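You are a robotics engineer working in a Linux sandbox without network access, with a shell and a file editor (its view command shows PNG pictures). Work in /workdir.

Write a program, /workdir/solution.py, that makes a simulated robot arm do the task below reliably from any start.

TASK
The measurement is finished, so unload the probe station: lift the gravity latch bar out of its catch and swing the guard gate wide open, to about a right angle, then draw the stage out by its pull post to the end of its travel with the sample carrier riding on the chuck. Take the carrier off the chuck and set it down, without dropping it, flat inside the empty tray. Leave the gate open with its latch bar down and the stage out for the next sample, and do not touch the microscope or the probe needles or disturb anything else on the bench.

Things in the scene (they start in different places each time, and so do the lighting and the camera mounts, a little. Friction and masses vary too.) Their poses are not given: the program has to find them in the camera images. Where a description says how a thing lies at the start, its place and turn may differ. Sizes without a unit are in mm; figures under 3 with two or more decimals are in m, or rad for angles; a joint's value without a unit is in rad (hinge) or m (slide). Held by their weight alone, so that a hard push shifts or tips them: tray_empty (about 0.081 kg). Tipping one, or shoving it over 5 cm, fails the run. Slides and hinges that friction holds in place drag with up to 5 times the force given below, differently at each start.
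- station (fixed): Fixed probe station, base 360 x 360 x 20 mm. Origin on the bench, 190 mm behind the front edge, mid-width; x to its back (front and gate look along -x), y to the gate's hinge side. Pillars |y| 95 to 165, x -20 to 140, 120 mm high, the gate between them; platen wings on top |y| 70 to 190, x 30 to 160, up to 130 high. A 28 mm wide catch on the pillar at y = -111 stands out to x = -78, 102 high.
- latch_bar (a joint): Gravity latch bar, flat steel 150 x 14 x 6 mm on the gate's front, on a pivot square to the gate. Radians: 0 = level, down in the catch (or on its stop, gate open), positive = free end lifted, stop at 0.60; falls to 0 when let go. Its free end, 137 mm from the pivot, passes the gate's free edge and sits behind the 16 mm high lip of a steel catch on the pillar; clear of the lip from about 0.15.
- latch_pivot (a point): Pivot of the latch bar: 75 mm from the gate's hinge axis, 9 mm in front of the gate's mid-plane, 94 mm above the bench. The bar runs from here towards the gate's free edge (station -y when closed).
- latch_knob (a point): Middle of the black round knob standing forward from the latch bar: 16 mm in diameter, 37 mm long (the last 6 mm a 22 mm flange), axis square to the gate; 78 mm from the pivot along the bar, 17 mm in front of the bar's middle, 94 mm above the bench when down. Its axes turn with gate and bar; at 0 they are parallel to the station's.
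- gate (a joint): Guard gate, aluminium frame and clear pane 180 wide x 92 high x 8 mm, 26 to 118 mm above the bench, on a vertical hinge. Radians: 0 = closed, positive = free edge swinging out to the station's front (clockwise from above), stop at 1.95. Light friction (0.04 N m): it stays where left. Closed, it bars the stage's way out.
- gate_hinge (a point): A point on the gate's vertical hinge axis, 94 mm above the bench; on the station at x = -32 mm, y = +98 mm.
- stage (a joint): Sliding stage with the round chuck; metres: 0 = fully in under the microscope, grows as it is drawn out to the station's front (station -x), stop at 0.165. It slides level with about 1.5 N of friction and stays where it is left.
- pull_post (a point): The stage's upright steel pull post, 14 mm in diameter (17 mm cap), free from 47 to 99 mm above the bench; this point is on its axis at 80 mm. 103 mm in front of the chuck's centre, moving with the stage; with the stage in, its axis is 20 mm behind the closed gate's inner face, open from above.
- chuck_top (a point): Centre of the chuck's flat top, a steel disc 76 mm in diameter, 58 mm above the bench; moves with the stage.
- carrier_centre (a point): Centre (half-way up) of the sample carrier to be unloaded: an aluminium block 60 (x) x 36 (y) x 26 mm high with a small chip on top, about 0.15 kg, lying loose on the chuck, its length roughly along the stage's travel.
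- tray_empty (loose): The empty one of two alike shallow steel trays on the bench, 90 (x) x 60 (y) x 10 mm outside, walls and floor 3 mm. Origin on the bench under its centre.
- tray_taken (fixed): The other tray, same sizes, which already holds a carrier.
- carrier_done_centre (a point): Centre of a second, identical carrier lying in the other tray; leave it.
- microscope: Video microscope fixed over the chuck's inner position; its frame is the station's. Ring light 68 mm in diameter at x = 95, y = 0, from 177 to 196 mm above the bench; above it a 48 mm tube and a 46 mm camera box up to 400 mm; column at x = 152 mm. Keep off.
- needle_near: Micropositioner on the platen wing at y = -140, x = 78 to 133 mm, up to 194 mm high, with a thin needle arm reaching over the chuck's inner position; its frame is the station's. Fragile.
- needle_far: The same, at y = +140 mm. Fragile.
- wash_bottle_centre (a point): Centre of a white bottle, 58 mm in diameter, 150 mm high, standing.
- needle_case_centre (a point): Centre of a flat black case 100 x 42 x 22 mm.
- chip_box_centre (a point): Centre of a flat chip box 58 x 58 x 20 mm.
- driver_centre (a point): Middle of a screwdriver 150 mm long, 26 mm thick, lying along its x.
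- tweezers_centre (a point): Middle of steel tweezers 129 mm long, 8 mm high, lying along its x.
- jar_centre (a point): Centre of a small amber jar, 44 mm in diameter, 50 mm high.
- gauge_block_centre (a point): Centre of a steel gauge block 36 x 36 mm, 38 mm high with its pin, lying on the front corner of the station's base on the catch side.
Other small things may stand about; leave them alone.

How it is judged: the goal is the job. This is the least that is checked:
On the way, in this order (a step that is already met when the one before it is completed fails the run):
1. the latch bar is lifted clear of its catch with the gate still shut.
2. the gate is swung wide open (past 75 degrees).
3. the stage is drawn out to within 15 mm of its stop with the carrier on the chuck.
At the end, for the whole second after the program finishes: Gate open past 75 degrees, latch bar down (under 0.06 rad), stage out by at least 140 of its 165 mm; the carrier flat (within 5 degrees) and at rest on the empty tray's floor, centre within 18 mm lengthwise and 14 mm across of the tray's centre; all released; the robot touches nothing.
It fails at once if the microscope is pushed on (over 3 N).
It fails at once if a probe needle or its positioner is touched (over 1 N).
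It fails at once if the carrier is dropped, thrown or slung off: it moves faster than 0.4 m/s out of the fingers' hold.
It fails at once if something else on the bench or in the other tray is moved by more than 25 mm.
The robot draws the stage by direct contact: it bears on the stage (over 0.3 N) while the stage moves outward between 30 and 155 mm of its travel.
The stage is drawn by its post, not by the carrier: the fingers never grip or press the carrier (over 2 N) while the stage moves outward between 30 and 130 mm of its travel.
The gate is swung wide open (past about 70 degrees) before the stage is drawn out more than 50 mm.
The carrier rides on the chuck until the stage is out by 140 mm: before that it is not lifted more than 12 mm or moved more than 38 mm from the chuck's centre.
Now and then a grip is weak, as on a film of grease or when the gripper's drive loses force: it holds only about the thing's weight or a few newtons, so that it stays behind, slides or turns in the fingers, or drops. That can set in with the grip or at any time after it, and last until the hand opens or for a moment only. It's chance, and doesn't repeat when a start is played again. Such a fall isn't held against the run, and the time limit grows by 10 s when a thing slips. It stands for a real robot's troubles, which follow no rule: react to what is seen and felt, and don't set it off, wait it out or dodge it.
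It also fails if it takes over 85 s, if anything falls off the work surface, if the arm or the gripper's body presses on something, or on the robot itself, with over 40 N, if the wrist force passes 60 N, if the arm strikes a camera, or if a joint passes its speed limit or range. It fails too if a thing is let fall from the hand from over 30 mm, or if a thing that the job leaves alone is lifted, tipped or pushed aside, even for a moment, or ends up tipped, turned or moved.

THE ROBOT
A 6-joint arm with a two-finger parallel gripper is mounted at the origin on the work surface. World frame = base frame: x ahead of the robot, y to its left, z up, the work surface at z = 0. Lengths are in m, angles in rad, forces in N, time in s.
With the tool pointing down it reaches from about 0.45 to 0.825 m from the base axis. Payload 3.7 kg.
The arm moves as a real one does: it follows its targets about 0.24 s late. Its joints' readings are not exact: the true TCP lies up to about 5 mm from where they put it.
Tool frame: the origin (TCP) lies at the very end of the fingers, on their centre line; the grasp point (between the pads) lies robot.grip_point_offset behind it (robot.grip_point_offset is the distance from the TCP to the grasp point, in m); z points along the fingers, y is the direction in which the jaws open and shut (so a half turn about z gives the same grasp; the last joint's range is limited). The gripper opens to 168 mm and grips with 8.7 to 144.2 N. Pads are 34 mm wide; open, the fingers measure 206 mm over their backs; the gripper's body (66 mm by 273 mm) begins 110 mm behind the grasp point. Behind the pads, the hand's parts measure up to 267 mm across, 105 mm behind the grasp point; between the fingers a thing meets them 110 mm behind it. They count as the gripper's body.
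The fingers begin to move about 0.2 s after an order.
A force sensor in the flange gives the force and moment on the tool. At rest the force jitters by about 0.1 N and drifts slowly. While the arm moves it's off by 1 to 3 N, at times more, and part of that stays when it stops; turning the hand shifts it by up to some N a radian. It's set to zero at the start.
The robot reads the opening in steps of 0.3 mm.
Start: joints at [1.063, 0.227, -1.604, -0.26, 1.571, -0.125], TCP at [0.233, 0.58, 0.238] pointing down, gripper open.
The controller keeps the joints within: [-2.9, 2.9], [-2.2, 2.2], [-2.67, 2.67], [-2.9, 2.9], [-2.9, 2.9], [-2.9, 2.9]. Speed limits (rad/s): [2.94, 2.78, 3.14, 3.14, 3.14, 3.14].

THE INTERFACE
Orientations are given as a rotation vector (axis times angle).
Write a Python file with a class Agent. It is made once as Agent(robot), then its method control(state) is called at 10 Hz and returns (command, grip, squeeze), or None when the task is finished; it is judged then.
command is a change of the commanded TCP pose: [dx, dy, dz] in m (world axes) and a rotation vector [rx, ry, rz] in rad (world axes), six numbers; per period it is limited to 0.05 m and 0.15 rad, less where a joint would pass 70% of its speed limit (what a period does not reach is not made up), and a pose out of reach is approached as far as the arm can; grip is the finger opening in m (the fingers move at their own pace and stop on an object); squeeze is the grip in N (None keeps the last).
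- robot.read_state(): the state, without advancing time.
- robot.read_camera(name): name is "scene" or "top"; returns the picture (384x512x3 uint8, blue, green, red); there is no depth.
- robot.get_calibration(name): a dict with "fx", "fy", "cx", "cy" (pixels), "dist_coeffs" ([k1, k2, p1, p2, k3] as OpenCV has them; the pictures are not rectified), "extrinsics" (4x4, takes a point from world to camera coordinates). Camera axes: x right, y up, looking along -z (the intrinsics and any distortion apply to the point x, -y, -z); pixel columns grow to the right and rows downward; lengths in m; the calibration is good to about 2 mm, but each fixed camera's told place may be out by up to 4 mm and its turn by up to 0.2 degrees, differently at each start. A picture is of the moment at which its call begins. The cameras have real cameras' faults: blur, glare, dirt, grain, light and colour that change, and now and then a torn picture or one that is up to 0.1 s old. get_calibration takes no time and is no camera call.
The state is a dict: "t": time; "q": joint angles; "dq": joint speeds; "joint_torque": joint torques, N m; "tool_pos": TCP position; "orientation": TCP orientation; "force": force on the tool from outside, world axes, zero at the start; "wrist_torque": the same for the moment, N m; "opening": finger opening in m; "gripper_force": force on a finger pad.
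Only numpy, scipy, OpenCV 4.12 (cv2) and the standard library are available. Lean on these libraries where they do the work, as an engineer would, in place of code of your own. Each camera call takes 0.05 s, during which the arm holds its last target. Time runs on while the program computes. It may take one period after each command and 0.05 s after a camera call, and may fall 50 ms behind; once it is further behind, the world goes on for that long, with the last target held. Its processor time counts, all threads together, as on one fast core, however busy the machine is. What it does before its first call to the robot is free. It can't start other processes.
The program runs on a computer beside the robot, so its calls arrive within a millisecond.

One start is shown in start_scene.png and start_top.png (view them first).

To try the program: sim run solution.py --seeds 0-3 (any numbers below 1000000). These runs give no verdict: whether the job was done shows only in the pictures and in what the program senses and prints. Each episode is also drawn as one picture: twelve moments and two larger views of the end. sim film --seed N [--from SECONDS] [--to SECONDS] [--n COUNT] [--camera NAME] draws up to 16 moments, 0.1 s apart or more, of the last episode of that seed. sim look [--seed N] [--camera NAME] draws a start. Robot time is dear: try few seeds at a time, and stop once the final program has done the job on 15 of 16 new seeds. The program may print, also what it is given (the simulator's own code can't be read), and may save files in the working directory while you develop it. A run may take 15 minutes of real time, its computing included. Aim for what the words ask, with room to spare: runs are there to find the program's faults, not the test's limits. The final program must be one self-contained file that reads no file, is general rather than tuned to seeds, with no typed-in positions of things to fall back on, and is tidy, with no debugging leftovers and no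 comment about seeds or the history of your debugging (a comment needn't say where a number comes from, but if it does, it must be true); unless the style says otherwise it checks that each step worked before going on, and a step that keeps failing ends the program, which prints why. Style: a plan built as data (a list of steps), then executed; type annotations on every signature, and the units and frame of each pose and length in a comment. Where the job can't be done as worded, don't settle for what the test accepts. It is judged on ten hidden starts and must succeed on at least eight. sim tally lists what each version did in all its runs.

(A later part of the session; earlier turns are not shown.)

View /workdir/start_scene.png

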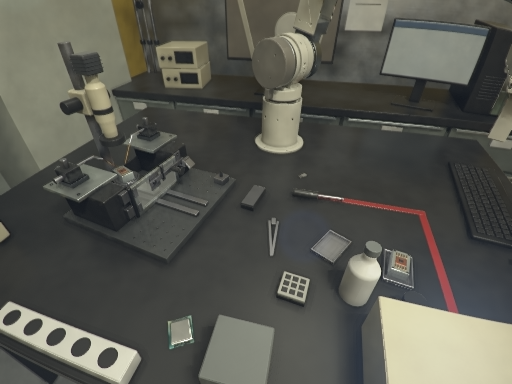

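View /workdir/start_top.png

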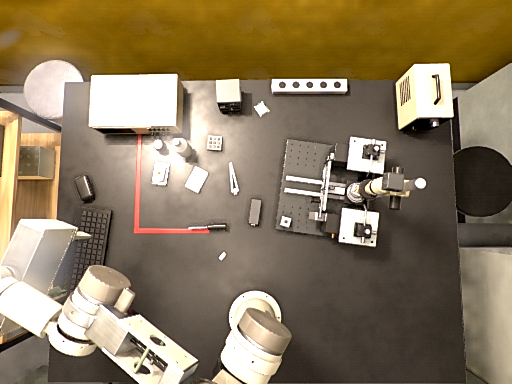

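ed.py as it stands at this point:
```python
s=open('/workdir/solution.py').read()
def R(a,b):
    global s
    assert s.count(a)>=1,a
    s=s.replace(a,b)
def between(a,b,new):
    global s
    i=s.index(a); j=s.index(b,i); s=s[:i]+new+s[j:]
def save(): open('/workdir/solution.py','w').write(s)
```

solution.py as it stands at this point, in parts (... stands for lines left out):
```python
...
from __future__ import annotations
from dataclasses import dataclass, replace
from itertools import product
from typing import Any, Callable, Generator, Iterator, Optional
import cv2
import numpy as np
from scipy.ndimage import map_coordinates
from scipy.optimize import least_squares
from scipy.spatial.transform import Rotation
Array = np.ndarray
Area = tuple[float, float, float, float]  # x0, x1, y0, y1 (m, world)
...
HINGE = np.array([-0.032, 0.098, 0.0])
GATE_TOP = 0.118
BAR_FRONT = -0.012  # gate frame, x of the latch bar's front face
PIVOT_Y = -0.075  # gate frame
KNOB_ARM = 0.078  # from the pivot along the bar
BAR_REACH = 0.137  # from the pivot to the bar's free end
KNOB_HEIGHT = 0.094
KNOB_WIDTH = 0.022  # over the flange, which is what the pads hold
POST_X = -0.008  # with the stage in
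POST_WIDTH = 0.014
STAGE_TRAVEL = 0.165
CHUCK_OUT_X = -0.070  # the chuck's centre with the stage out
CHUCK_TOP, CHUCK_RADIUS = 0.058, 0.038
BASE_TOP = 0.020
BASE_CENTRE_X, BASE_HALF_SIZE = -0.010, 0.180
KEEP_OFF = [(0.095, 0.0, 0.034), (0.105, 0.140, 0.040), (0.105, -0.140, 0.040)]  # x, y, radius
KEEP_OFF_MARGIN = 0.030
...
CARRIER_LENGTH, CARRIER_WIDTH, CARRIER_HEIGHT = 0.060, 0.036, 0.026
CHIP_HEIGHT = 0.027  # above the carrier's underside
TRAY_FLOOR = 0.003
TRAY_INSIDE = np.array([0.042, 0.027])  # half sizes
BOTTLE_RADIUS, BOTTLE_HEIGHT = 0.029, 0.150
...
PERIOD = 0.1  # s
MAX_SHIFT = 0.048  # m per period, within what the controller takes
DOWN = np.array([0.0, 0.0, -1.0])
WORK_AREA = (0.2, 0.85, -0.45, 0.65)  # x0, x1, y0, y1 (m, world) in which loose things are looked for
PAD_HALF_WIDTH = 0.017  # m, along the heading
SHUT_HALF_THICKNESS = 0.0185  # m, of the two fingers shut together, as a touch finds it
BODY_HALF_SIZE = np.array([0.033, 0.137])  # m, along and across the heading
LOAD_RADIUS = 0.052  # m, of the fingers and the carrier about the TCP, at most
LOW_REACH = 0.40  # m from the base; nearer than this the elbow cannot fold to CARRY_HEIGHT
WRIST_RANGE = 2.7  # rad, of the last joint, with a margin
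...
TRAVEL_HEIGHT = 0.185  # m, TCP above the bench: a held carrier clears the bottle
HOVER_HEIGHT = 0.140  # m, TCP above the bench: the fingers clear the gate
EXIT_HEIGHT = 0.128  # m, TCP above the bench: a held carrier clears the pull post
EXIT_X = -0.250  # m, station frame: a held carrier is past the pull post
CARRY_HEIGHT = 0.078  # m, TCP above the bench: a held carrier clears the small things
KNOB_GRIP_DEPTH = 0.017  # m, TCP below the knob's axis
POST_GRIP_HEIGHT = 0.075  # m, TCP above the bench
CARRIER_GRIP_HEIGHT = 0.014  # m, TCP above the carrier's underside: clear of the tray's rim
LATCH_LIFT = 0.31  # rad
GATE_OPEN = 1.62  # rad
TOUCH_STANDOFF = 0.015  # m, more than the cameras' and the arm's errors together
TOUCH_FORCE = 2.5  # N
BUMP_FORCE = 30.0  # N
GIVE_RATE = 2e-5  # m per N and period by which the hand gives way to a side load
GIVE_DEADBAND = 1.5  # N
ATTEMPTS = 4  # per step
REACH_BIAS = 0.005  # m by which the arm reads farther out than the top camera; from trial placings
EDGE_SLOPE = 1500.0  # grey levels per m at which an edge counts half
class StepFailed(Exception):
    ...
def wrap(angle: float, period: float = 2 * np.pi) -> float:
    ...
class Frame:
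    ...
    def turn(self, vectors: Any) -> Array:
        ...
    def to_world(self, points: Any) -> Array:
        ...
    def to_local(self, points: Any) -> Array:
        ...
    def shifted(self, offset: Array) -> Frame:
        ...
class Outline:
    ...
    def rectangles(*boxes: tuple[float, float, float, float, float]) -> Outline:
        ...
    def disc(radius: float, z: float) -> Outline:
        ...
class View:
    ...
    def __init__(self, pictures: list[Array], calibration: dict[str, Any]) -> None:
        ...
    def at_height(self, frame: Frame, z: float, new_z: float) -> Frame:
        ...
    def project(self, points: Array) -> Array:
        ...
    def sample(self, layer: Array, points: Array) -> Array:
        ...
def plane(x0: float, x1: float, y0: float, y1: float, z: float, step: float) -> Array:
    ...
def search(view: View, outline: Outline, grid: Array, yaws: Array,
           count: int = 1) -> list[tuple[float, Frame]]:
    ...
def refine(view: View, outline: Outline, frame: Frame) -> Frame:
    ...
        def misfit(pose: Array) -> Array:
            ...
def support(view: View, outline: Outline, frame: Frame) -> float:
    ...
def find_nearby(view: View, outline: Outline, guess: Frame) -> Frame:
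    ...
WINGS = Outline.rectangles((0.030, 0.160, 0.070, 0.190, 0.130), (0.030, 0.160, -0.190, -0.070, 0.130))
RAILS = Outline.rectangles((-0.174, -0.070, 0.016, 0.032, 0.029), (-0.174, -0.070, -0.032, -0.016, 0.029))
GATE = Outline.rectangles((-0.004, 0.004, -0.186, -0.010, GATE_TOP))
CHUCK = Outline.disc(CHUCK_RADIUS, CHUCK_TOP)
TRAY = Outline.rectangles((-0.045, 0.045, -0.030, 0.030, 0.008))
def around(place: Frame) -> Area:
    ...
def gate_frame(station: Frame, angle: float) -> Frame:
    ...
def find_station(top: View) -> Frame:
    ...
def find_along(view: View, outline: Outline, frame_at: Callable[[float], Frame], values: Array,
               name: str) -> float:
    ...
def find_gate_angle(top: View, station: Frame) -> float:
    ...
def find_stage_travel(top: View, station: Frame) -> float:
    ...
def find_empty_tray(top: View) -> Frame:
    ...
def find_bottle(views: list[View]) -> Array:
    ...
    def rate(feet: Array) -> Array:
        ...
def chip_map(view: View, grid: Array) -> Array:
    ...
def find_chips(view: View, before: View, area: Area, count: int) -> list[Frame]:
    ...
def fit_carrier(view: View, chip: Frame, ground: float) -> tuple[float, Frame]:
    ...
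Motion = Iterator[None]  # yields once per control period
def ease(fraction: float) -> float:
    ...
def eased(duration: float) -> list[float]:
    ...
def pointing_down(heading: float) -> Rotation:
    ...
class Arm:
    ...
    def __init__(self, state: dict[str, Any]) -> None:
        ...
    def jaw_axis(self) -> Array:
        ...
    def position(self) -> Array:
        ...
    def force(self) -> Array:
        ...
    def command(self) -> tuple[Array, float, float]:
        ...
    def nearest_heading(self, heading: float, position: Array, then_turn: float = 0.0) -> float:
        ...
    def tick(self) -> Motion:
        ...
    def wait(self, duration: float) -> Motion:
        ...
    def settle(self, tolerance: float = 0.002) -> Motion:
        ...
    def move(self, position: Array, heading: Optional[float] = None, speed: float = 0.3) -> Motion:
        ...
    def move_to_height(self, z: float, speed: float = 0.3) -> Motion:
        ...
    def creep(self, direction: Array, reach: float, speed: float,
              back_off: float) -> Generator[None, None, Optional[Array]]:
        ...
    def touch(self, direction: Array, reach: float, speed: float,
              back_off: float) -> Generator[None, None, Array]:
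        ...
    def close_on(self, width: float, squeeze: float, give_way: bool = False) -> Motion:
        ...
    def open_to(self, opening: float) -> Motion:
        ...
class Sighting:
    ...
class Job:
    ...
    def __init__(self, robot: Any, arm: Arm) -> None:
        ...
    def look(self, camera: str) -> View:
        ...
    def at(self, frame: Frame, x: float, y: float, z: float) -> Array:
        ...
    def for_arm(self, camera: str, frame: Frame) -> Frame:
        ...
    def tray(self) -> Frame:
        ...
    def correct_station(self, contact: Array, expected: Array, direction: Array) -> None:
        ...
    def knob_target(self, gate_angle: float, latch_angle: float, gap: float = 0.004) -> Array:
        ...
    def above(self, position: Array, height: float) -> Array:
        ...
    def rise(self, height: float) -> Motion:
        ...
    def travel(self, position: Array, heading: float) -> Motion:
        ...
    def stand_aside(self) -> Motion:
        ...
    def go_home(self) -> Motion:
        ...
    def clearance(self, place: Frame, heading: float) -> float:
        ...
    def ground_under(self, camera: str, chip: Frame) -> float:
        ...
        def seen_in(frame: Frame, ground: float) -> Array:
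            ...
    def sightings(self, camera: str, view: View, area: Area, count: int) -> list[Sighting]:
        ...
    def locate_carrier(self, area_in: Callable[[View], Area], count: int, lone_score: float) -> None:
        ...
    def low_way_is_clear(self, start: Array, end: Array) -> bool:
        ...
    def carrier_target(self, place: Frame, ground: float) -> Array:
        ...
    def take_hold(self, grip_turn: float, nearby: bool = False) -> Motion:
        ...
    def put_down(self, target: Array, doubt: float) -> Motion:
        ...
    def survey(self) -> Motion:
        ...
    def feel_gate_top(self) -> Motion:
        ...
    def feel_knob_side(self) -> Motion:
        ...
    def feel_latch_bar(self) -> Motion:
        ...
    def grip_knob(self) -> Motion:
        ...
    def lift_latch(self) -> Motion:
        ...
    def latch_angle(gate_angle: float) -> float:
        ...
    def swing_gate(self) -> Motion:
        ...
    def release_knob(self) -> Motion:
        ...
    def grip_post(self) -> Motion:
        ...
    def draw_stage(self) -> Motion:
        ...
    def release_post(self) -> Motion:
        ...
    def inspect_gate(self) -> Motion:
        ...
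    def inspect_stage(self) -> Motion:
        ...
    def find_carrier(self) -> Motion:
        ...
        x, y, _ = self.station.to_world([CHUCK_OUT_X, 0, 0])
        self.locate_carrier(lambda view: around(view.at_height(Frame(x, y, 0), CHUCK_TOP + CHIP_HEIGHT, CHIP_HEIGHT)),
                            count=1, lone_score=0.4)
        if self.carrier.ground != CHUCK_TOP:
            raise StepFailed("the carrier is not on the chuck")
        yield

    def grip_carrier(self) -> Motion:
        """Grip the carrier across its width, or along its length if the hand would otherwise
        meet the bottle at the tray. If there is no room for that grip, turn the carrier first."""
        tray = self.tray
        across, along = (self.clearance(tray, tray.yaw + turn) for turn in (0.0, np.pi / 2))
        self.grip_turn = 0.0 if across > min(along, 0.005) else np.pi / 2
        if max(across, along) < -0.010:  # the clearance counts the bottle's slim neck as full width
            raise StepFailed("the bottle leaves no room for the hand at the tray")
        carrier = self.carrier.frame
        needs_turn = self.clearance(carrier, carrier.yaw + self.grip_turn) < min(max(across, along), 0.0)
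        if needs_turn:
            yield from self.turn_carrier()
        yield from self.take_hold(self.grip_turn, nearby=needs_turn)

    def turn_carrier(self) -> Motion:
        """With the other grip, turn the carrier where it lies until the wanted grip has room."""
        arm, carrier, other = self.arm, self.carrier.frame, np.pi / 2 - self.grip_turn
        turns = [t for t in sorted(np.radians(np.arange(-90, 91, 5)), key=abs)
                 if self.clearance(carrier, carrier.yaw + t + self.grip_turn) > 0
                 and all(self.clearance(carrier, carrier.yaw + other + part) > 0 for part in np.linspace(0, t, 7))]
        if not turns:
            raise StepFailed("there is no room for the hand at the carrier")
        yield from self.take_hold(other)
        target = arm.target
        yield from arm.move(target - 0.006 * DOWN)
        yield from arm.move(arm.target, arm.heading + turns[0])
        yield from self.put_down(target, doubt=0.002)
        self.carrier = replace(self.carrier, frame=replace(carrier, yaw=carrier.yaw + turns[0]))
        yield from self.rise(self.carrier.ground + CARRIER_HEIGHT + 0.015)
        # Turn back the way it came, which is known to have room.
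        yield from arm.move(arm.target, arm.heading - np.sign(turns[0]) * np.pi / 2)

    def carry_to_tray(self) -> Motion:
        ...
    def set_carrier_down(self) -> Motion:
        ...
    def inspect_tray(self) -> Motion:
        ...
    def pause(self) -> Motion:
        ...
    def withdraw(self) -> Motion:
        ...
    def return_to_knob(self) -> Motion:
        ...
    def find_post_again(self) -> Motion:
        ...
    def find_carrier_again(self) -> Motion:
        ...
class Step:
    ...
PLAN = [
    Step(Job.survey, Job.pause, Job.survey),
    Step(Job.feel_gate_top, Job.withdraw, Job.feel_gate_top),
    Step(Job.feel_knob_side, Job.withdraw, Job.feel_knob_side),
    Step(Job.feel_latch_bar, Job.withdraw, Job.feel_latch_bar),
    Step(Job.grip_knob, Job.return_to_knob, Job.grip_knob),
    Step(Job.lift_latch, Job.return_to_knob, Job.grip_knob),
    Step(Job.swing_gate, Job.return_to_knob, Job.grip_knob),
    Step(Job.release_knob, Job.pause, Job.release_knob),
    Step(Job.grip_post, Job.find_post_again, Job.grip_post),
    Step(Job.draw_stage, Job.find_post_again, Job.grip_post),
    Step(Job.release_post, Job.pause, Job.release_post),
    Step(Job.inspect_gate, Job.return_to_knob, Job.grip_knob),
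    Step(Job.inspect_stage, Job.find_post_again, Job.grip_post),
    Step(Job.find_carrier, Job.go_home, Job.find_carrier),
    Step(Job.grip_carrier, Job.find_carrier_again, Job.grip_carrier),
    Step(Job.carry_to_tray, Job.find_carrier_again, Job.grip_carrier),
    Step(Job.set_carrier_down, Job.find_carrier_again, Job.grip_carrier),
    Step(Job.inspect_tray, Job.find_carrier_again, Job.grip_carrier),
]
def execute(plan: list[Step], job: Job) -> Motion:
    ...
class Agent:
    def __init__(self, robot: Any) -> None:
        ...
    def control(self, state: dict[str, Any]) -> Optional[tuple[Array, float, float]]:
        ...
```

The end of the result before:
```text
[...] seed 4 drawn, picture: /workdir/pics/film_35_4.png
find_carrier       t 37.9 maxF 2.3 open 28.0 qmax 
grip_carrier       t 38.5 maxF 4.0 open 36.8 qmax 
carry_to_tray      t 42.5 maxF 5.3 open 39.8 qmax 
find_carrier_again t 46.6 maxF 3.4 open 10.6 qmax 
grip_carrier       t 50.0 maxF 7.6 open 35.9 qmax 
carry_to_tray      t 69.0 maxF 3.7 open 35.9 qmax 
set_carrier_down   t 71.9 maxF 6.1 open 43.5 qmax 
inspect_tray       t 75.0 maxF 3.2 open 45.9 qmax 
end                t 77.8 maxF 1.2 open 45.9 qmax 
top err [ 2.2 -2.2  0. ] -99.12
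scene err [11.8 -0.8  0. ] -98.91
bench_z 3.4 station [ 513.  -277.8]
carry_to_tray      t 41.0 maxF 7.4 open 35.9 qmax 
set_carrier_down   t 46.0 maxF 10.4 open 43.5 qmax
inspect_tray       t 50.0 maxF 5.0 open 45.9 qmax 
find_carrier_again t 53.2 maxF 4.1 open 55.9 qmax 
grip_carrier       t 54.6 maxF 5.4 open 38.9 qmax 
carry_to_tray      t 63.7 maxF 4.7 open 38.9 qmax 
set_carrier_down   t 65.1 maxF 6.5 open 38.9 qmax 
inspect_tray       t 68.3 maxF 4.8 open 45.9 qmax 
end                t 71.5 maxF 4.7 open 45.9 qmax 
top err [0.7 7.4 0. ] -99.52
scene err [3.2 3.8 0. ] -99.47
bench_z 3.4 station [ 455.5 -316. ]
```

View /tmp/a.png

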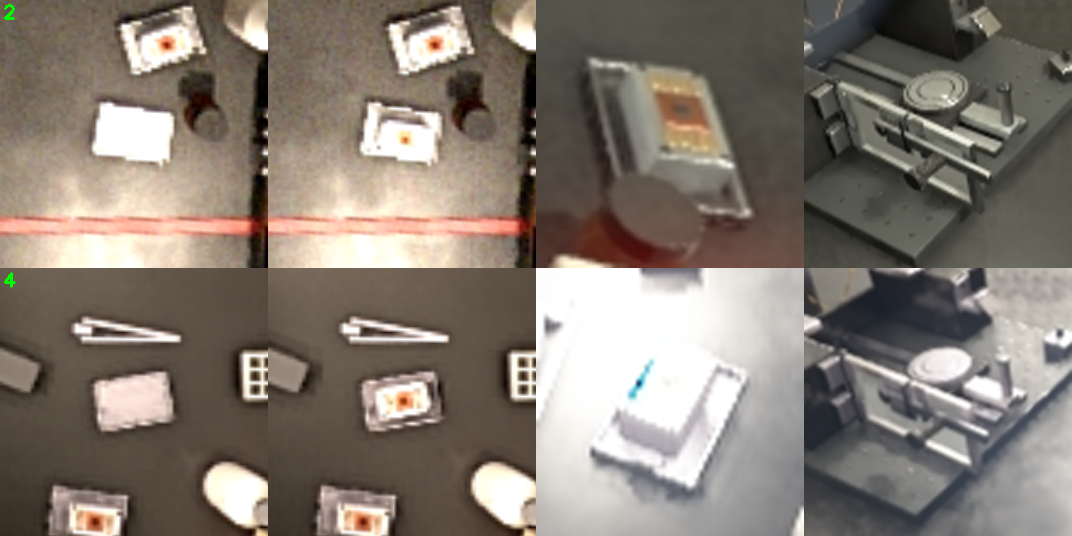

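```bash
cd /workdir; python3 - <<'E'
from ed import *
between("    def grip_carrier","    def turn_carrier",'''    def grip_carrier(self) -> Motion:
        """Grip the carrier across its width, or along its length if the hand would otherwise
        meet something tall. If no grip has room both here and at the tray, turn the carrier first."""
        tray, carrier = self.tray, self.carrier.frame
        room = {turn: self.clearance(tray, tray.yaw + turn) for turn in (0.0, np.pi / 2)}
        enough = min(max(room.values()), 0.005)
        if enough < -0.010:  # the clearance counts the bottle's slim neck as full width
            raise StepFailed("the bottle leaves no room for the hand at the tray")
        fit_tray = [turn for turn in room if room[turn] >= enough]
        fit_both = [turn for turn in fit_tray if self.clearance(carrier, carrier.yaw + turn) >= min(enough, 0.0)]
        self.grip_turn = (fit_both or fit_tray)[0]
        if not fit_both:
            yield from self.turn_carrier()
        yield from self.take_hold(self.grip_turn, nearby=not fit_both)

''')
save()
E
cat -n solution.py; awk 'length>120' solution.py | wc -l
```

```text
     1	"""Unload the probe station: unlatch and open the gate, draw the stage, move the carrier.
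     2	
     3	The cameras find the station, the trays and the bottle. Three light touches on the gate then
     4	tie the station to the arm's own readings. The job is the list PLAN; each step checks its own
     5	result, and names the recovery and the step to go on from if it fails.
     6	
     7	Units: m, rad, s, N. Frames (all with z up from the bench):
     8	  world    the robot's base.
     9	  station  x to the station's back, y to the hinge side.
    10	  gate     origin on the hinge; parallel to the station when the gate is shut.
    11	  tray, carrier  origin under the centre, x along the length.
    12	The hand always points down. Its heading is the world yaw of the tool's x axis, so the jaws
    13	close square to the heading.
    14	"""
    15	from __future__ import annotations
    16	
    17	from dataclasses import dataclass, replace
    18	from itertools import product
    19	from typing import Any, Callable, Generator, Iterator, Optional
    20	
    21	import cv2
    22	import numpy as np
    23	from scipy.ndimage import map_coordinates
    24	from scipy.optimize import least_squares
    25	from scipy.spatial.transform import Rotation
    26	
    27	Array = np.ndarray
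    28	Area = tuple[float, float, float, float]  # x0, x1, y0, y1 (m, world)
    29	cv2.setNumThreads(1)
    30	
    31	# ---- The station (m; station frame unless said otherwise) ----
    32	HINGE = np.array([-0.032, 0.098, 0.0])
    33	GATE_TOP = 0.118
    34	BAR_FRONT = -0.012  # gate frame, x of the latch bar's front face
    35	PIVOT_Y = -0.075  # gate frame
    36	KNOB_ARM = 0.078  # from the pivot along the bar
    37	BAR_REACH = 0.137  # from the pivot to the bar's free end
    38	KNOB_HEIGHT = 0.094
    39	KNOB_WIDTH = 0.022  # over the flange, which is what the pads hold
    40	POST_X = -0.008  # with the stage in
    41	POST_WIDTH = 0.014
    42	STAGE_TRAVEL = 0.165
    43	CHUCK_OUT_X = -0.070  # the chuck's centre with the stage out
    44	CHUCK_TOP, CHUCK_RADIUS = 0.058, 0.038
    45	BASE_TOP = 0.020
    46	BASE_CENTRE_X, BASE_HALF_SIZE = -0.010, 0.180
    47	KEEP_OFF = [(0.095, 0.0, 0.034), (0.105, 0.140, 0.040), (0.105, -0.140, 0.040)]  # x, y, radius
    48	KEEP_OFF_MARGIN = 0.030
    49	
    50	# ---- Things on the bench (m) ----
    51	CARRIER_LENGTH, CARRIER_WIDTH, CARRIER_HEIGHT = 0.060, 0.036, 0.026
    52	CHIP_HEIGHT = 0.027  # above the carrier's underside
    53	TRAY_FLOOR = 0.003
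    54	TRAY_INSIDE = np.array([0.042, 0.027])  # half sizes
    55	BOTTLE_RADIUS, BOTTLE_HEIGHT = 0.029, 0.150
    56	
    57	# ---- The robot ----
    58	PERIOD = 0.1  # s
    59	MAX_SHIFT = 0.048  # m per period, within what the controller takes
    60	DOWN = np.array([0.0, 0.0, -1.0])
    61	WORK_AREA = (0.2, 0.85, -0.45, 0.65)  # x0, x1, y0, y1 (m, world) in which loose things are looked for
    62	PAD_HALF_WIDTH = 0.017  # m, along the heading
    63	SHUT_HALF_THICKNESS = 0.0185  # m, of the two fingers shut together, as a touch finds it
    64	BODY_HALF_SIZE = np.array([0.033, 0.137])  # m, along and across the heading
    65	LOAD_RADIUS = 0.052  # m, of the fingers and the carrier about the TCP, at most
    66	LOW_REACH = 0.40  # m from the base; nearer than this the elbow cannot fold to CARRY_HEIGHT
    67	WRIST_RANGE = 2.7  # rad, of the last joint, with a margin
    68	
    69	# ---- Choices ----
    70	TRAVEL_HEIGHT = 0.185  # m, TCP above the bench: a held carrier clears the bottle
    71	HOVER_HEIGHT = 0.140  # m, TCP above the bench: the fingers clear the gate
    72	EXIT_HEIGHT = 0.128  # m, TCP above the bench: a held carrier clears the pull post
    73	EXIT_X = -0.250  # m, station frame: a held carrier is past the pull post
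    74	CARRY_HEIGHT = 0.078  # m, TCP above the bench: a held carrier clears the small things
    75	KNOB_GRIP_DEPTH = 0.017  # m, TCP below the knob's axis
    76	POST_GRIP_HEIGHT = 0.075  # m, TCP above the bench
    77	CARRIER_GRIP_HEIGHT = 0.014  # m, TCP above the carrier's underside: clear of the tray's rim
    78	LATCH_LIFT = 0.31  # rad
    79	GATE_OPEN = 1.62  # rad
    80	TOUCH_STANDOFF = 0.015  # m, more than the cameras' and the arm's errors together
    81	TOUCH_FORCE = 2.5  # N
    82	BUMP_FORCE = 30.0  # N
    83	GIVE_RATE = 2e-5  # m per N and period by which the hand gives way to a side load
    84	GIVE_DEADBAND = 1.5  # N
    85	ATTEMPTS = 4  # per step
    86	REACH_BIAS = 0.005  # m by which the arm reads farther out than the top camera; from trial placings
    87	EDGE_SLOPE = 1500.0  # grey levels per m at which an edge counts half
    88	
    89	
    90	class StepFailed(Exception):
    91	    """A step's own check did not pass; the message says why."""
    92	
    93	
    94	# ======================================================================== geometry
    95	
    96	def wrap(angle: float, period: float = 2 * np.pi) -> float:
    97	    """The angle (rad) brought within half a period (rad) of zero."""
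    98	    return (angle + period / 2) % period - period / 2
    99	
   100	
   101	@dataclass(frozen=True)
   102	class Frame:
   103	    """An upright frame on the bench: origin x, y (m, world), yaw (rad, about world z)."""
   104	    x: float
   105	    y: float
   106	    yaw: float
   107	
   108	    def turn(self, vectors: Any) -> Array:
   109	        """Vectors (..., 3) from this frame's axes to the world's."""
   110	        c, s = np.cos(self.yaw), np.sin(self.yaw)
   111	        return np.asarray(vectors, float) @ np.array([[c, s, 0], [-s, c, 0], [0, 0, 1]])
   112	
   113	    def to_world(self, points: Any) -> Array:
   114	        """Points (..., 3; m) from this frame to the world."""
   115	        return self.turn(points) + [self.x, self.y, 0]
   116	
   117	    def to_local(self, points: Any) -> Array:
   118	        """Points (..., 3; m) from the world to this frame."""
   119	        return Frame(0, 0, -self.yaw).turn(np.asarray(points, float) - [self.x, self.y, 0])
   120	
   121	    def shifted(self, offset: Array) -> Frame:
   122	        """This frame moved by an offset (m, world)."""
   123	        return Frame(self.x + offset[0], self.y + offset[1], self.yaw)
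   124	
   125	
   126	@dataclass(frozen=True)
   127	class Outline:
   128	    """Level edges of a thing: sample points (n, 3; m) and unit normals (n, 3) towards
   129	    the darker side, both in the thing's own frame."""
   130	    points: Array
   131	    normals: Array
   132	
   133	    @staticmethod
   134	    def rectangles(*boxes: tuple[float, float, float, float, float]) -> Outline:
   135	        """Outline of bright rectangles, each (x0, x1, y0, y1, z) in m."""
   136	        points, normals = [], []
   137	        for x0, x1, y0, y1, z in boxes:
   138	            corners = np.array([[x0, y0, z], [x1, y0, z], [x1, y1, z], [x0, y1, z]])
   139	            for a, b in zip(corners, np.roll(corners, -1, axis=0)):
   140	                length = np.linalg.norm(b - a)
   141	                count = max(int(length / 0.003), 3)
   142	                points.append(a + np.outer(np.linspace(0, 1, count + 2)[1:-1], b - a))
   143	                normals.append(np.tile(np.cross(b - a, [0, 0, 1]) / length, (count, 1)))
   144	        return Outline(np.vstack(points), np.vstack(normals))
   145	
   146	    @staticmethod
   147	    def disc(radius: float, z: float) -> Outline:
   148	        """Outline of a bright disc about the origin (m)."""
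   149	        angles = np.linspace(0, 2 * np.pi, 60, endpoint=False)
   150	        normals = np.c_[np.cos(angles), np.sin(angles), np.zeros_like(angles)]
   151	        return Outline(radius * normals + [0, 0, z], normals)
   152	
   153	
   154	class View:
   155	    """One camera's picture (median of several, against grain and tears) and calibration."""
   156	
   157	    def __init__(self, pictures: list[Array], calibration: dict[str, Any]) -> None:
   158	        self.cal = calibration
   159	        self.image = np.median(pictures, axis=0).astype(np.float32)
   160	        self.grey = self.image.mean(axis=2)
   161	        self.extrinsics = np.asarray(calibration["extrinsics"], float)
   162	        self.centre = np.linalg.inv(self.extrinsics)[:3, 3]  # m, world
   163	
   164	    def at_height(self, frame: Frame, z: float, new_z: float) -> Frame:
   165	        """Where a thing seen at a frame (world) and height z (m) is if its height is new_z (m)."""
   166	        offset = np.array([frame.x, frame.y]) - self.centre[:2]
   167	        return frame.shifted(offset * (z - new_z) / (self.centre[2] - z))
   168	
   169	    def project(self, points: Array) -> Array:
   170	        """Pixels (..., 2) of points (..., 3; m, world)."""
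   171	        cal = self.cal
   172	        p = points @ self.extrinsics[:3, :3].T + self.extrinsics[:3, 3]
   173	        x, y = -p[..., 0] / p[..., 2], p[..., 1] / p[..., 2]
   174	        k1, k2, p1, p2, k3 = cal["dist_coeffs"]
   175	        r2 = np.minimum(x * x + y * y, 2.0)
   176	        radial = 1 + r2 * (k1 + r2 * (k2 + r2 * k3))
   177	        u = x * radial + 2 * p1 * x * y + p2 * (r2 + 2 * x * x)
   178	        v = y * radial + 2 * p2 * x * y + p1 * (r2 + 2 * y * y)
   179	        return np.stack([cal["fx"] * u + cal["cx"], cal["fy"] * v + cal["cy"]], axis=-1)
   180	
   181	    def sample(self, layer: Array, points: Array) -> Array:
   182	        """A picture-sized layer's values at points (rows, columns, 3; m, world)."""
   183	        pixels = self.project(points).astype(np.float32)
   184	        return cv2.remap(layer, pixels, None, cv2.INTER_LINEAR, borderMode=cv2.BORDER_REPLICATE)
   185	
   186	
   187	def plane(x0: float, x1: float, y0: float, y1: float, z: float, step: float) -> Array:
   188	    """A level grid of points (rows along y, columns along x, 3); all lengths in m."""
   189	    x, y = np.meshgrid(np.arange(x0, x1 + step / 2, step), np.arange(y0, y1 + step / 2, step))
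   190	    return np.stack([x, y, np.full_like(x, z)], axis=-1)
   191	
   192	
   193	def search(view: View, outline: Outline, grid: Array, yaws: Array,
   194	           count: int = 1) -> list[tuple[float, Frame]]:
   195	    """The best few separate places (score 0..1, world frame) for an outline, over the yaws
   196	    (rad) and a grid (m, world) that lies at the outline's height."""
   197	    step = grid[0, 1, 0] - grid[0, 0, 0]
   198	    flat = cv2.GaussianBlur(view.sample(view.grey, grid), (0, 0), 0.8)
   199	    slope = np.dstack([cv2.Sobel(flat, cv2.CV_32F, 1, 0), cv2.Sobel(flat, cv2.CV_32F, 0, 1)])
   200	    slope /= np.linalg.norm(slope, axis=2, keepdims=True) + 8 * EDGE_SLOPE * step
   201	    half = int(np.linalg.norm(outline.points[:, :2], axis=1).max() / step) + 2
   202	    best = np.full(flat.shape, -1.0, np.float32)
   203	    best_yaw = np.zeros(flat.shape)
   204	    for yaw in yaws:
   205	        turned = Frame(0, 0, yaw)
   206	        cells = np.round(turned.turn(outline.points) / step).astype(int) + half
   207	        kernel = np.zeros((2 * half + 1, 2 * half + 1, 2), np.float32)
   208	        np.add.at(kernel, (cells[:, 1], cells[:, 0]), -turned.turn(outline.normals)[:, :2])
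   209	        score = sum(cv2.filter2D(slope[..., k], -1, kernel[..., k], borderType=cv2.BORDER_CONSTANT)
   210	                    for k in range(2)) / len(cells)
   211	        best_yaw[score > best] = yaw
   212	        best = np.maximum(best, score)
   213	    found = []
   214	    for _ in range(count):
   215	        _, score, _, (col, row) = cv2.minMaxLoc(best)
   216	        found.append((score, Frame(grid[row, col, 0], grid[row, col, 1], best_yaw[row, col])))
   217	        cv2.circle(best, (col, row), int(0.8 * half), -1.0, -1)
   218	    return found
   219	
   220	
   221	def refine(view: View, outline: Outline, frame: Frame) -> Frame:
   222	    """The frame (world) that lays the outline on the picture's nearest edges."""
   223	    smooth = cv2.GaussianBlur(view.grey, (0, 0), 0.6)
   224	    for reach in (2.0, 1.5, 1.2):  # pixels
   225	        points = frame.to_world(outline.points)
   226	        pixels = view.project(points)
   227	        along = view.project(points + 1e-3 * frame.turn(np.cross(outline.normals, [0, 0, 1]))) - pixels
   228	        normals = along[:, ::-1] * [1, -1] / np.linalg.norm(along, axis=1, keepdims=True)
   229	        outward = view.project(points + 1e-3 * frame.turn(outline.normals)) - pixels
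   230	        normals *= np.sign((normals * outward).sum(axis=1))[:, None]
   231	        offsets = np.linspace(-reach, reach, 21)
   232	        line = pixels[:, None] + normals[:, None] * offsets[:, None]
   233	        inner, outer = (map_coordinates(smooth, (line + side * normals[:, None]).T[::-1], order=1).T
   234	                        for side in (-0.5, 0.5))
   235	        fall = np.maximum(inner - outer, 0) ** 3 + 1e-6
   236	        edges = pixels + normals * ((fall * offsets).sum(axis=1) / fall.sum(axis=1))[:, None]
   237	        contrast = np.cbrt(fall.max(axis=1))
   238	        weights = np.minimum(contrast / (np.median(contrast) + 1e-6), 1)
   239	
   240	        def misfit(pose: Array) -> Array:
   241	            moved = view.project(Frame(*pose).to_world(outline.points))
   242	            return weights * ((moved - edges) * normals).sum(axis=1)
   243	
   244	        frame = Frame(*least_squares(misfit, [frame.x, frame.y, frame.yaw], loss="cauchy",
   245	                                     f_scale=0.4, x_scale=0.01, max_nfev=8).x)
   246	    return frame
   247	
   248	
   249	def support(view: View, outline: Outline, frame: Frame) -> float:
   250	    """How well (-1..1) the picture shows the outline at the frame (world)."""
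   251	    sides = outline.points + np.array([-0.003, 0.003])[:, None, None] * outline.normals
   252	    inner, outer = view.sample(view.grey, frame.to_world(sides))
   253	    return float(np.mean((inner - outer) / (np.abs(inner - outer) + 0.006 * EDGE_SLOPE)))
   254	
   255	
   256	def find_nearby(view: View, outline: Outline, guess: Frame) -> Frame:
   257	    """The outline's frame (world) in this view, given one found with the other camera."""
   258	    shifts = plane(-0.018, 0.018, -0.018, 0.018, 0.0, 0.003).reshape(-1, 3)
   259	    return refine(view, outline, max((guess.shifted(s) for s in shifts), key=lambda f: support(view, outline, f)))
   260	
   261	
   262	# The bright faces by which things are found, each in its own frame (m).
   263	WINGS = Outline.rectangles((0.030, 0.160, 0.070, 0.190, 0.130), (0.030, 0.160, -0.190, -0.070, 0.130))
   264	RAILS = Outline.rectangles((-0.174, -0.070, 0.016, 0.032, 0.029), (-0.174, -0.070, -0.032, -0.016, 0.029))
   265	GATE = Outline.rectangles((-0.004, 0.004, -0.186, -0.010, GATE_TOP))
   266	CHUCK = Outline.disc(CHUCK_RADIUS, CHUCK_TOP)
   267	TRAY = Outline.rectangles((-0.045, 0.045, -0.030, 0.030, 0.008))
   268	
   269	
   270	def around(place: Frame) -> Area:
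   271	    """The area close about a place."""
< truncated lines 272-802 >
...   expected = self.knob_target(0.0, 0.0, gap=0.0)
   803	        start = expected - TOUCH_STANDOFF * towards
   804	        yield from self.rise(GATE_TOP)
   805	        arm.grip = KNOB_WIDTH + 0.012
   806	        yield from arm.move(self.above(start, GATE_TOP))
   807	        yield from arm.open_to(arm.grip)
   808	        yield from arm.move(start)
   809	        yield from arm.settle()
   810	        contact = yield from arm.touch(towards, 2 * TOUCH_STANDOFF, 0.008, back_off=0.004)
   811	        self.correct_station(contact, expected, towards)
   812	
   813	    def grip_knob(self) -> Motion:
   814	        yield from self.arm.move(self.knob_target(self.gate_angle, 0.0))
   815	        yield from self.arm.settle(0.001)
   816	        yield from self.arm.close_on(KNOB_WIDTH, 10.0, give_way=True)
   817	
   818	    def lift_latch(self) -> Motion:
   819	        """Carry the knob up round the bar's pivot; it worked if the knob is still held."""
   820	        for progress in eased(1.2):
   821	            self.arm.target = self.knob_target(self.gate_angle, progress * self.latch_angle(self.gate_angle))
   822	            yield from self.arm.tick()
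   823	        yield from self.arm.wait(0.4)
   824	
   825	    @staticmethod
   826	    def latch_angle(gate_angle: float) -> float:
   827	        """How high (rad) to hold the bar: up until the gate (rad) is past the catch, then
   828	        all but down on its stop."""
   829	        return LATCH_LIFT + (0.03 - LATCH_LIFT) * ease((gate_angle - 0.4) / 0.8)
   830	
   831	    def swing_gate(self) -> Motion:
   832	        """Carry the knob round the hinge; it worked if the knob is still held at the end."""
   833	        arm, start = self.arm, self.gate_angle
   834	        start_heading, rest = arm.heading, arm.force
   835	        for progress in eased(1.2 + 1.8 * abs(GATE_OPEN - start)) + [1.0] * 4:
   836	            angle = start + progress * (GATE_OPEN - start)
   837	            arm.target = self.knob_target(angle, self.latch_angle(angle))
   838	            arm.heading = start_heading - (angle - start)
   839	            yield from arm.tick()
   840	            if np.linalg.norm(arm.force - rest) > BUMP_FORCE:
   841	                arm.target = arm.position
   842	                raise StepFailed("the gate resists")
   843	        self.gate_angle = GATE_OPEN
   844	
   845	    def release_knob(self) -> Motion:
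   846	        yield from self.arm.open_to(KNOB_WIDTH + 0.014)
   847	        yield from self.rise(HOVER_HEIGHT)
   848	
   849	    def grip_post(self) -> Motion:
   850	        arm = self.arm
   851	        post = self.at(self.station, POST_X - self.stage_out, 0.0, POST_GRIP_HEIGHT)
   852	        arm.grip = POST_WIDTH + 0.020
   853	        yield from self.travel(self.above(post, HOVER_HEIGHT), arm.nearest_heading(self.station.yaw, post))
   854	        yield from arm.move(post, speed=0.08)
   855	        yield from arm.settle()
   856	        yield from arm.close_on(POST_WIDTH, 16.0, give_way=True)
   857	
   858	    def draw_stage(self) -> Motion:
   859	        """Pull the post to just short of the stop, then on until the stop is felt."""
   860	        arm, outward = self.arm, self.station.turn([-1, 0, 0])
   861	        free_run = max(STAGE_TRAVEL - self.stage_out - self.stage_doubt, 0.0)
   862	        yield from arm.move(arm.target + free_run * outward, speed=0.06)
   863	        yield from arm.wait(0.3)
   864	        contact = yield from arm.touch(outward, self.stage_doubt + 0.025, 0.0035, back_off=0.0005)
   865	        if POST_X - self.station.to_local(contact)[0] < STAGE_TRAVEL - 0.006:
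   866	            raise StepFailed("the stage stopped short of its end")
   867	        self.stage_out = STAGE_TRAVEL
   868	
   869	    def release_post(self) -> Motion:
   870	        yield from self.arm.open_to(POST_WIDTH + 0.014)
   871	        yield from self.stand_aside()
   872	
   873	    def inspect_gate(self) -> Motion:
   874	        angle = find_gate_angle(self.look("top"), self.seen_station["top"])
   875	        if angle < np.radians(80):
   876	            raise StepFailed(f"the gate stands at only {np.degrees(angle):.0f} degrees")
   877	        yield
   878	
   879	    def inspect_stage(self) -> Motion:
   880	        out = find_stage_travel(self.look("top"), self.seen_station["top"])
   881	        if out < STAGE_TRAVEL - 0.008:
   882	            raise StepFailed(f"the stage is out by only {1e3 * out:.0f} mm")
   883	        yield
   884	
   885	    def find_carrier(self) -> Motion:
   886	        """Find the carrier on the chuck."""
   887	        x, y, _ = self.station.to_world([CHUCK_OUT_X, 0, 0])
   888	        self.locate_carrier(lambda view: around(view.at_height(Frame(x, y, 0), CHUCK_TOP + CHIP_HEIGHT, CHIP_HEIGHT)),
   889	                            count=1, lone_score=0.4)
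   890	        if self.carrier.ground != CHUCK_TOP:
   891	            raise StepFailed("the carrier is not on the chuck")
   892	        yield
   893	
   894	    def grip_carrier(self) -> Motion:
   895	        """Grip the carrier across its width, or along its length if the hand would otherwise
   896	        meet something tall. If no grip has room both here and at the tray, turn the carrier first."""
   897	        tray, carrier = self.tray, self.carrier.frame
   898	        room = {turn: self.clearance(tray, tray.yaw + turn) for turn in (0.0, np.pi / 2)}
   899	        enough = min(max(room.values()), 0.005)
   900	        if enough < -0.010:  # the clearance counts the bottle's slim neck as full width
   901	            raise StepFailed("the bottle leaves no room for the hand at the tray")
   902	        fit_tray = [turn for turn in room if room[turn] >= enough]
   903	        fit_both = [turn for turn in fit_tray if self.clearance(carrier, carrier.yaw + turn) >= min(enough, 0.0)]
   904	        self.grip_turn = (fit_both or fit_tray)[0]
   905	        if not fit_both:
   906	            yield from self.turn_carrier()
   907	        yield from self.take_hold(self.grip_turn, nearby=not fit_both)
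   908	
   909	    def turn_carrier(self) -> Motion:
   910	        """With the other grip, turn the carrier where it lies until the wanted grip has room."""
   911	        arm, carrier, other = self.arm, self.carrier.frame, np.pi / 2 - self.grip_turn
   912	        turns = [t for t in sorted(np.radians(np.arange(-90, 91, 5)), key=abs)
   913	                 if self.clearance(carrier, carrier.yaw + t + self.grip_turn) > 0
   914	                 and all(self.clearance(carrier, carrier.yaw + other + part) > 0 for part in np.linspace(0, t, 7))]
   915	        if not turns:
   916	            raise StepFailed("there is no room for the hand at the carrier")
   917	        yield from self.take_hold(other)
   918	        target = arm.target
   919	        yield from arm.move(target - 0.006 * DOWN)
   920	        yield from arm.move(arm.target, arm.heading + turns[0])
   921	        yield from self.put_down(target, doubt=0.002)
   922	        self.carrier = replace(self.carrier, frame=replace(carrier, yaw=carrier.yaw + turns[0]))
   923	        yield from self.rise(self.carrier.ground + CARRIER_HEIGHT + 0.015)
   924	        # Turn back the way it came, which is known to have room.
   925	        yield from arm.move(arm.target, arm.heading - np.sign(turns[0]) * np.pi / 2)
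   926	
   927	    def carry_to_tray(self) -> Motion:
   928	        """Carry low where the way is clear, since a carrier that falls from high up tumbles;
   929	        otherwise over everything."""
   930	        arm, on_chuck = self.arm, self.carrier.ground == CHUCK_TOP
   931	        target = self.carrier_target(self.tray, TRAY_FLOOR)
   932	        heading = arm.nearest_heading(self.tray.yaw + self.grip_turn, target)
   933	        start = self.station.to_world([EXIT_X, 0, 0]) if on_chuck else arm.target
   934	        if self.low_way_is_clear(start, target):
   935	            if on_chuck:
   936	                yield from self.rise(EXIT_HEIGHT)
   937	                yield from arm.move(self.above(start, EXIT_HEIGHT), speed=0.16)
   938	            yield from arm.move(self.above(start, CARRY_HEIGHT))
   939	            yield from arm.move(self.above(target, CARRY_HEIGHT), heading, speed=0.14)
   940	        else:
   941	            yield from self.rise(TRAVEL_HEIGHT)
   942	            yield from self.travel(self.above(target, TRAVEL_HEIGHT), heading)
   943	        yield from arm.move(target - 0.022 * DOWN, speed=0.15)
   944	
   945	    def set_carrier_down(self) -> Motion:
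   946	        yield from self.put_down(self.carrier_target(self.tray, TRAY_FLOOR), doubt=0.006)
   947	
   948	    def inspect_tray(self) -> Motion:
   949	        """See that the carrier lies within the tray's walls."""
   950	        yield from self.go_home()
   951	        top = self.look("top")
   952	        self.seen_tray = refine(top, TRAY, self.seen_tray)
   953	        seen = self.sightings("top", top, around(self.seen_tray), 1)
   954	        if not seen or seen[0].score < 0.1:
   955	            raise StepFailed("the carrier is not to be seen at the tray")
   956	        miss = self.tray.to_local([seen[0].frame.x, seen[0].frame.y, 0])
   957	        print(f"The carrier lies {1e3 * miss[0]:.1f} mm along and {1e3 * miss[1]:.1f} mm across from the tray's centre.")
   958	        if np.any(np.abs(miss[:2]) > TRAY_INSIDE - [CARRIER_LENGTH / 2, CARRIER_WIDTH / 2] - 0.001):
   959	            if np.linalg.norm(miss) < 0.016:  # near enough to be an error of aim
   960	                self.aim_error += self.tray.turn(miss)
   961	            raise StepFailed("the carrier is not within the tray's walls")
   962	
   963	    # ---- recoveries ----
   964	
   965	    def pause(self) -> Motion:
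   966	        yield from self.arm.wait(0.5)
   967	
   968	    def withdraw(self) -> Motion:
   969	        yield from self.arm.wait(0.4)
   970	        yield from self.rise(HOVER_HEIGHT)
   971	
   972	    def return_to_knob(self) -> Motion:
   973	        """Let go, see how far the gate is open, and put the fingers astride the knob again."""
   974	        arm = self.arm
   975	        yield from arm.open_to(KNOB_WIDTH + 0.012)
   976	        yield from self.stand_aside()
   977	        angle = find_gate_angle(self.look("top"), self.seen_station["top"])
   978	        self.gate_angle = angle if angle > 0.03 else 0.0
   979	        start = self.knob_target(self.gate_angle, 0.0, gap=0.009)
   980	        heading = arm.nearest_heading(self.station.yaw - self.gate_angle, start, self.gate_angle - GATE_OPEN)
   981	        yield from self.travel(self.above(start, TRAVEL_HEIGHT), heading)
   982	        yield from arm.move(start, speed=0.08)
   983	
   984	    def find_post_again(self) -> Motion:
   985	        """Let go, and see how far the stage is out."""
   986	        yield from self.arm.open_to(POST_WIDTH + 0.020)
   987	        yield from self.stand_aside()
   988	        out = find_stage_travel(self.look("top"), self.seen_station["top"])
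   989	        self.stage_out, self.stage_doubt = float(np.clip(out, 0.0, STAGE_TRAVEL)), 0.006
   990	
   991	    def find_carrier_again(self) -> Motion:
   992	        """Put the carrier down if it is still held; then look for it all over the bench."""
   993	        arm = self.arm
   994	        yield from arm.wait(0.3)
   995	        if arm.held_width is not None:
   996	            yield from arm.touch(DOWN, 0.030, 0.006, back_off=0.0003)
   997	        yield from arm.open_to(arm.state["opening"] + 0.010)
   998	        yield from self.go_home()
   999	        self.locate_carrier(lambda view: WORK_AREA, count=3, lone_score=0.8)
  1000	
  1001	
  1002	@dataclass(frozen=True)
  1003	class Step:
  1004	    """An action, and what to do if it fails: a recovery, then the action to go on from."""
  1005	    action: Callable[[Job], Motion]
  1006	    recovery: Callable[[Job], Motion]
  1007	    resume_at: Callable[[Job], Motion]
  1008	
  1009	
  1010	PLAN = [
  1011	    Step(Job.survey, Job.pause, Job.survey),
  1012	    Step(Job.feel_gate_top, Job.withdraw, Job.feel_gate_top),
  1013	    Step(Job.feel_knob_side, Job.withdraw, Job.feel_knob_side),
  1014	    Step(Job.feel_latch_bar, Job.withdraw, Job.feel_latch_bar),
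  1015	    Step(Job.grip_knob, Job.return_to_knob, Job.grip_knob),
  1016	    Step(Job.lift_latch, Job.return_to_knob, Job.grip_knob),
  1017	    Step(Job.swing_gate, Job.return_to_knob, Job.grip_knob),
  1018	    Step(Job.release_knob, Job.pause, Job.release_knob),
  1019	    Step(Job.grip_post, Job.find_post_again, Job.grip_post),
  1020	    Step(Job.draw_stage, Job.find_post_again, Job.grip_post),
  1021	    Step(Job.release_post, Job.pause, Job.release_post),
  1022	    Step(Job.inspect_gate, Job.return_to_knob, Job.grip_knob),
  1023	    Step(Job.inspect_stage, Job.find_post_again, Job.grip_post),
  1024	    Step(Job.find_carrier, Job.go_home, Job.find_carrier),
  1025	    Step(Job.grip_carrier, Job.find_carrier_again, Job.grip_carrier),
  1026	    Step(Job.carry_to_tray, Job.find_carrier_again, Job.grip_carrier),
  1027	    Step(Job.set_carrier_down, Job.find_carrier_again, Job.grip_carrier),
  1028	    Step(Job.inspect_tray, Job.find_carrier_again, Job.grip_carrier),
  1029	]
  1030	
  1031	
  1032	def execute(plan: list[Step], job: Job) -> Motion:
  1033	    """Run the plan; give up, saying why, when a step keeps failing or cannot be recovered from."""
  1034	    actions = [step.action for step in plan]
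  1035	    failures = [0] * len(plan)
  1036	    index = 0
  1037	    while index < len(plan):
  1038	        step = plan[index]
  1039	        try:
  1040	            yield from step.action(job)
  1041	            index += 1
  1042	        except StepFailed as why:
  1043	            failures[index] += 1
  1044	            print(f"{job.arm.state['t']:.1f} s: {step.action.__name__} failed: {why}")
  1045	            if failures[index] >= ATTEMPTS:
  1046	                print(f"Giving up: {step.action.__name__} failed {ATTEMPTS} times.")
  1047	                return
  1048	            try:
  1049	                yield from step.recovery(job)
  1050	            except StepFailed as worse:
  1051	                print(f"Giving up: {step.recovery.__name__} failed: {worse}")
  1052	                return
  1053	            index = actions.index(step.resume_at)
  1054	    print("Done: gate open, stage out, carrier in the tray.")
  1055	
  1056	
  1057	class Agent:
  1058	    def __init__(self, robot: Any) -> None:
  1059	        self.arm = Arm(robot.read_state())
  1060	        self.job = Job(robot, self.arm)
  1061	        self.run = execute(PLAN, self.job)
  1062	
  1063	    def control(self, state: dict[str, Any]) -> Optional[tuple[Array, float, float]]:
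  1064	        self.arm.state = state
  1065	        try:
  1066	            next(self.run)
  1067	        except StopIteration:
  1068	            return None
  1069	        return self.arm.command()
1
```

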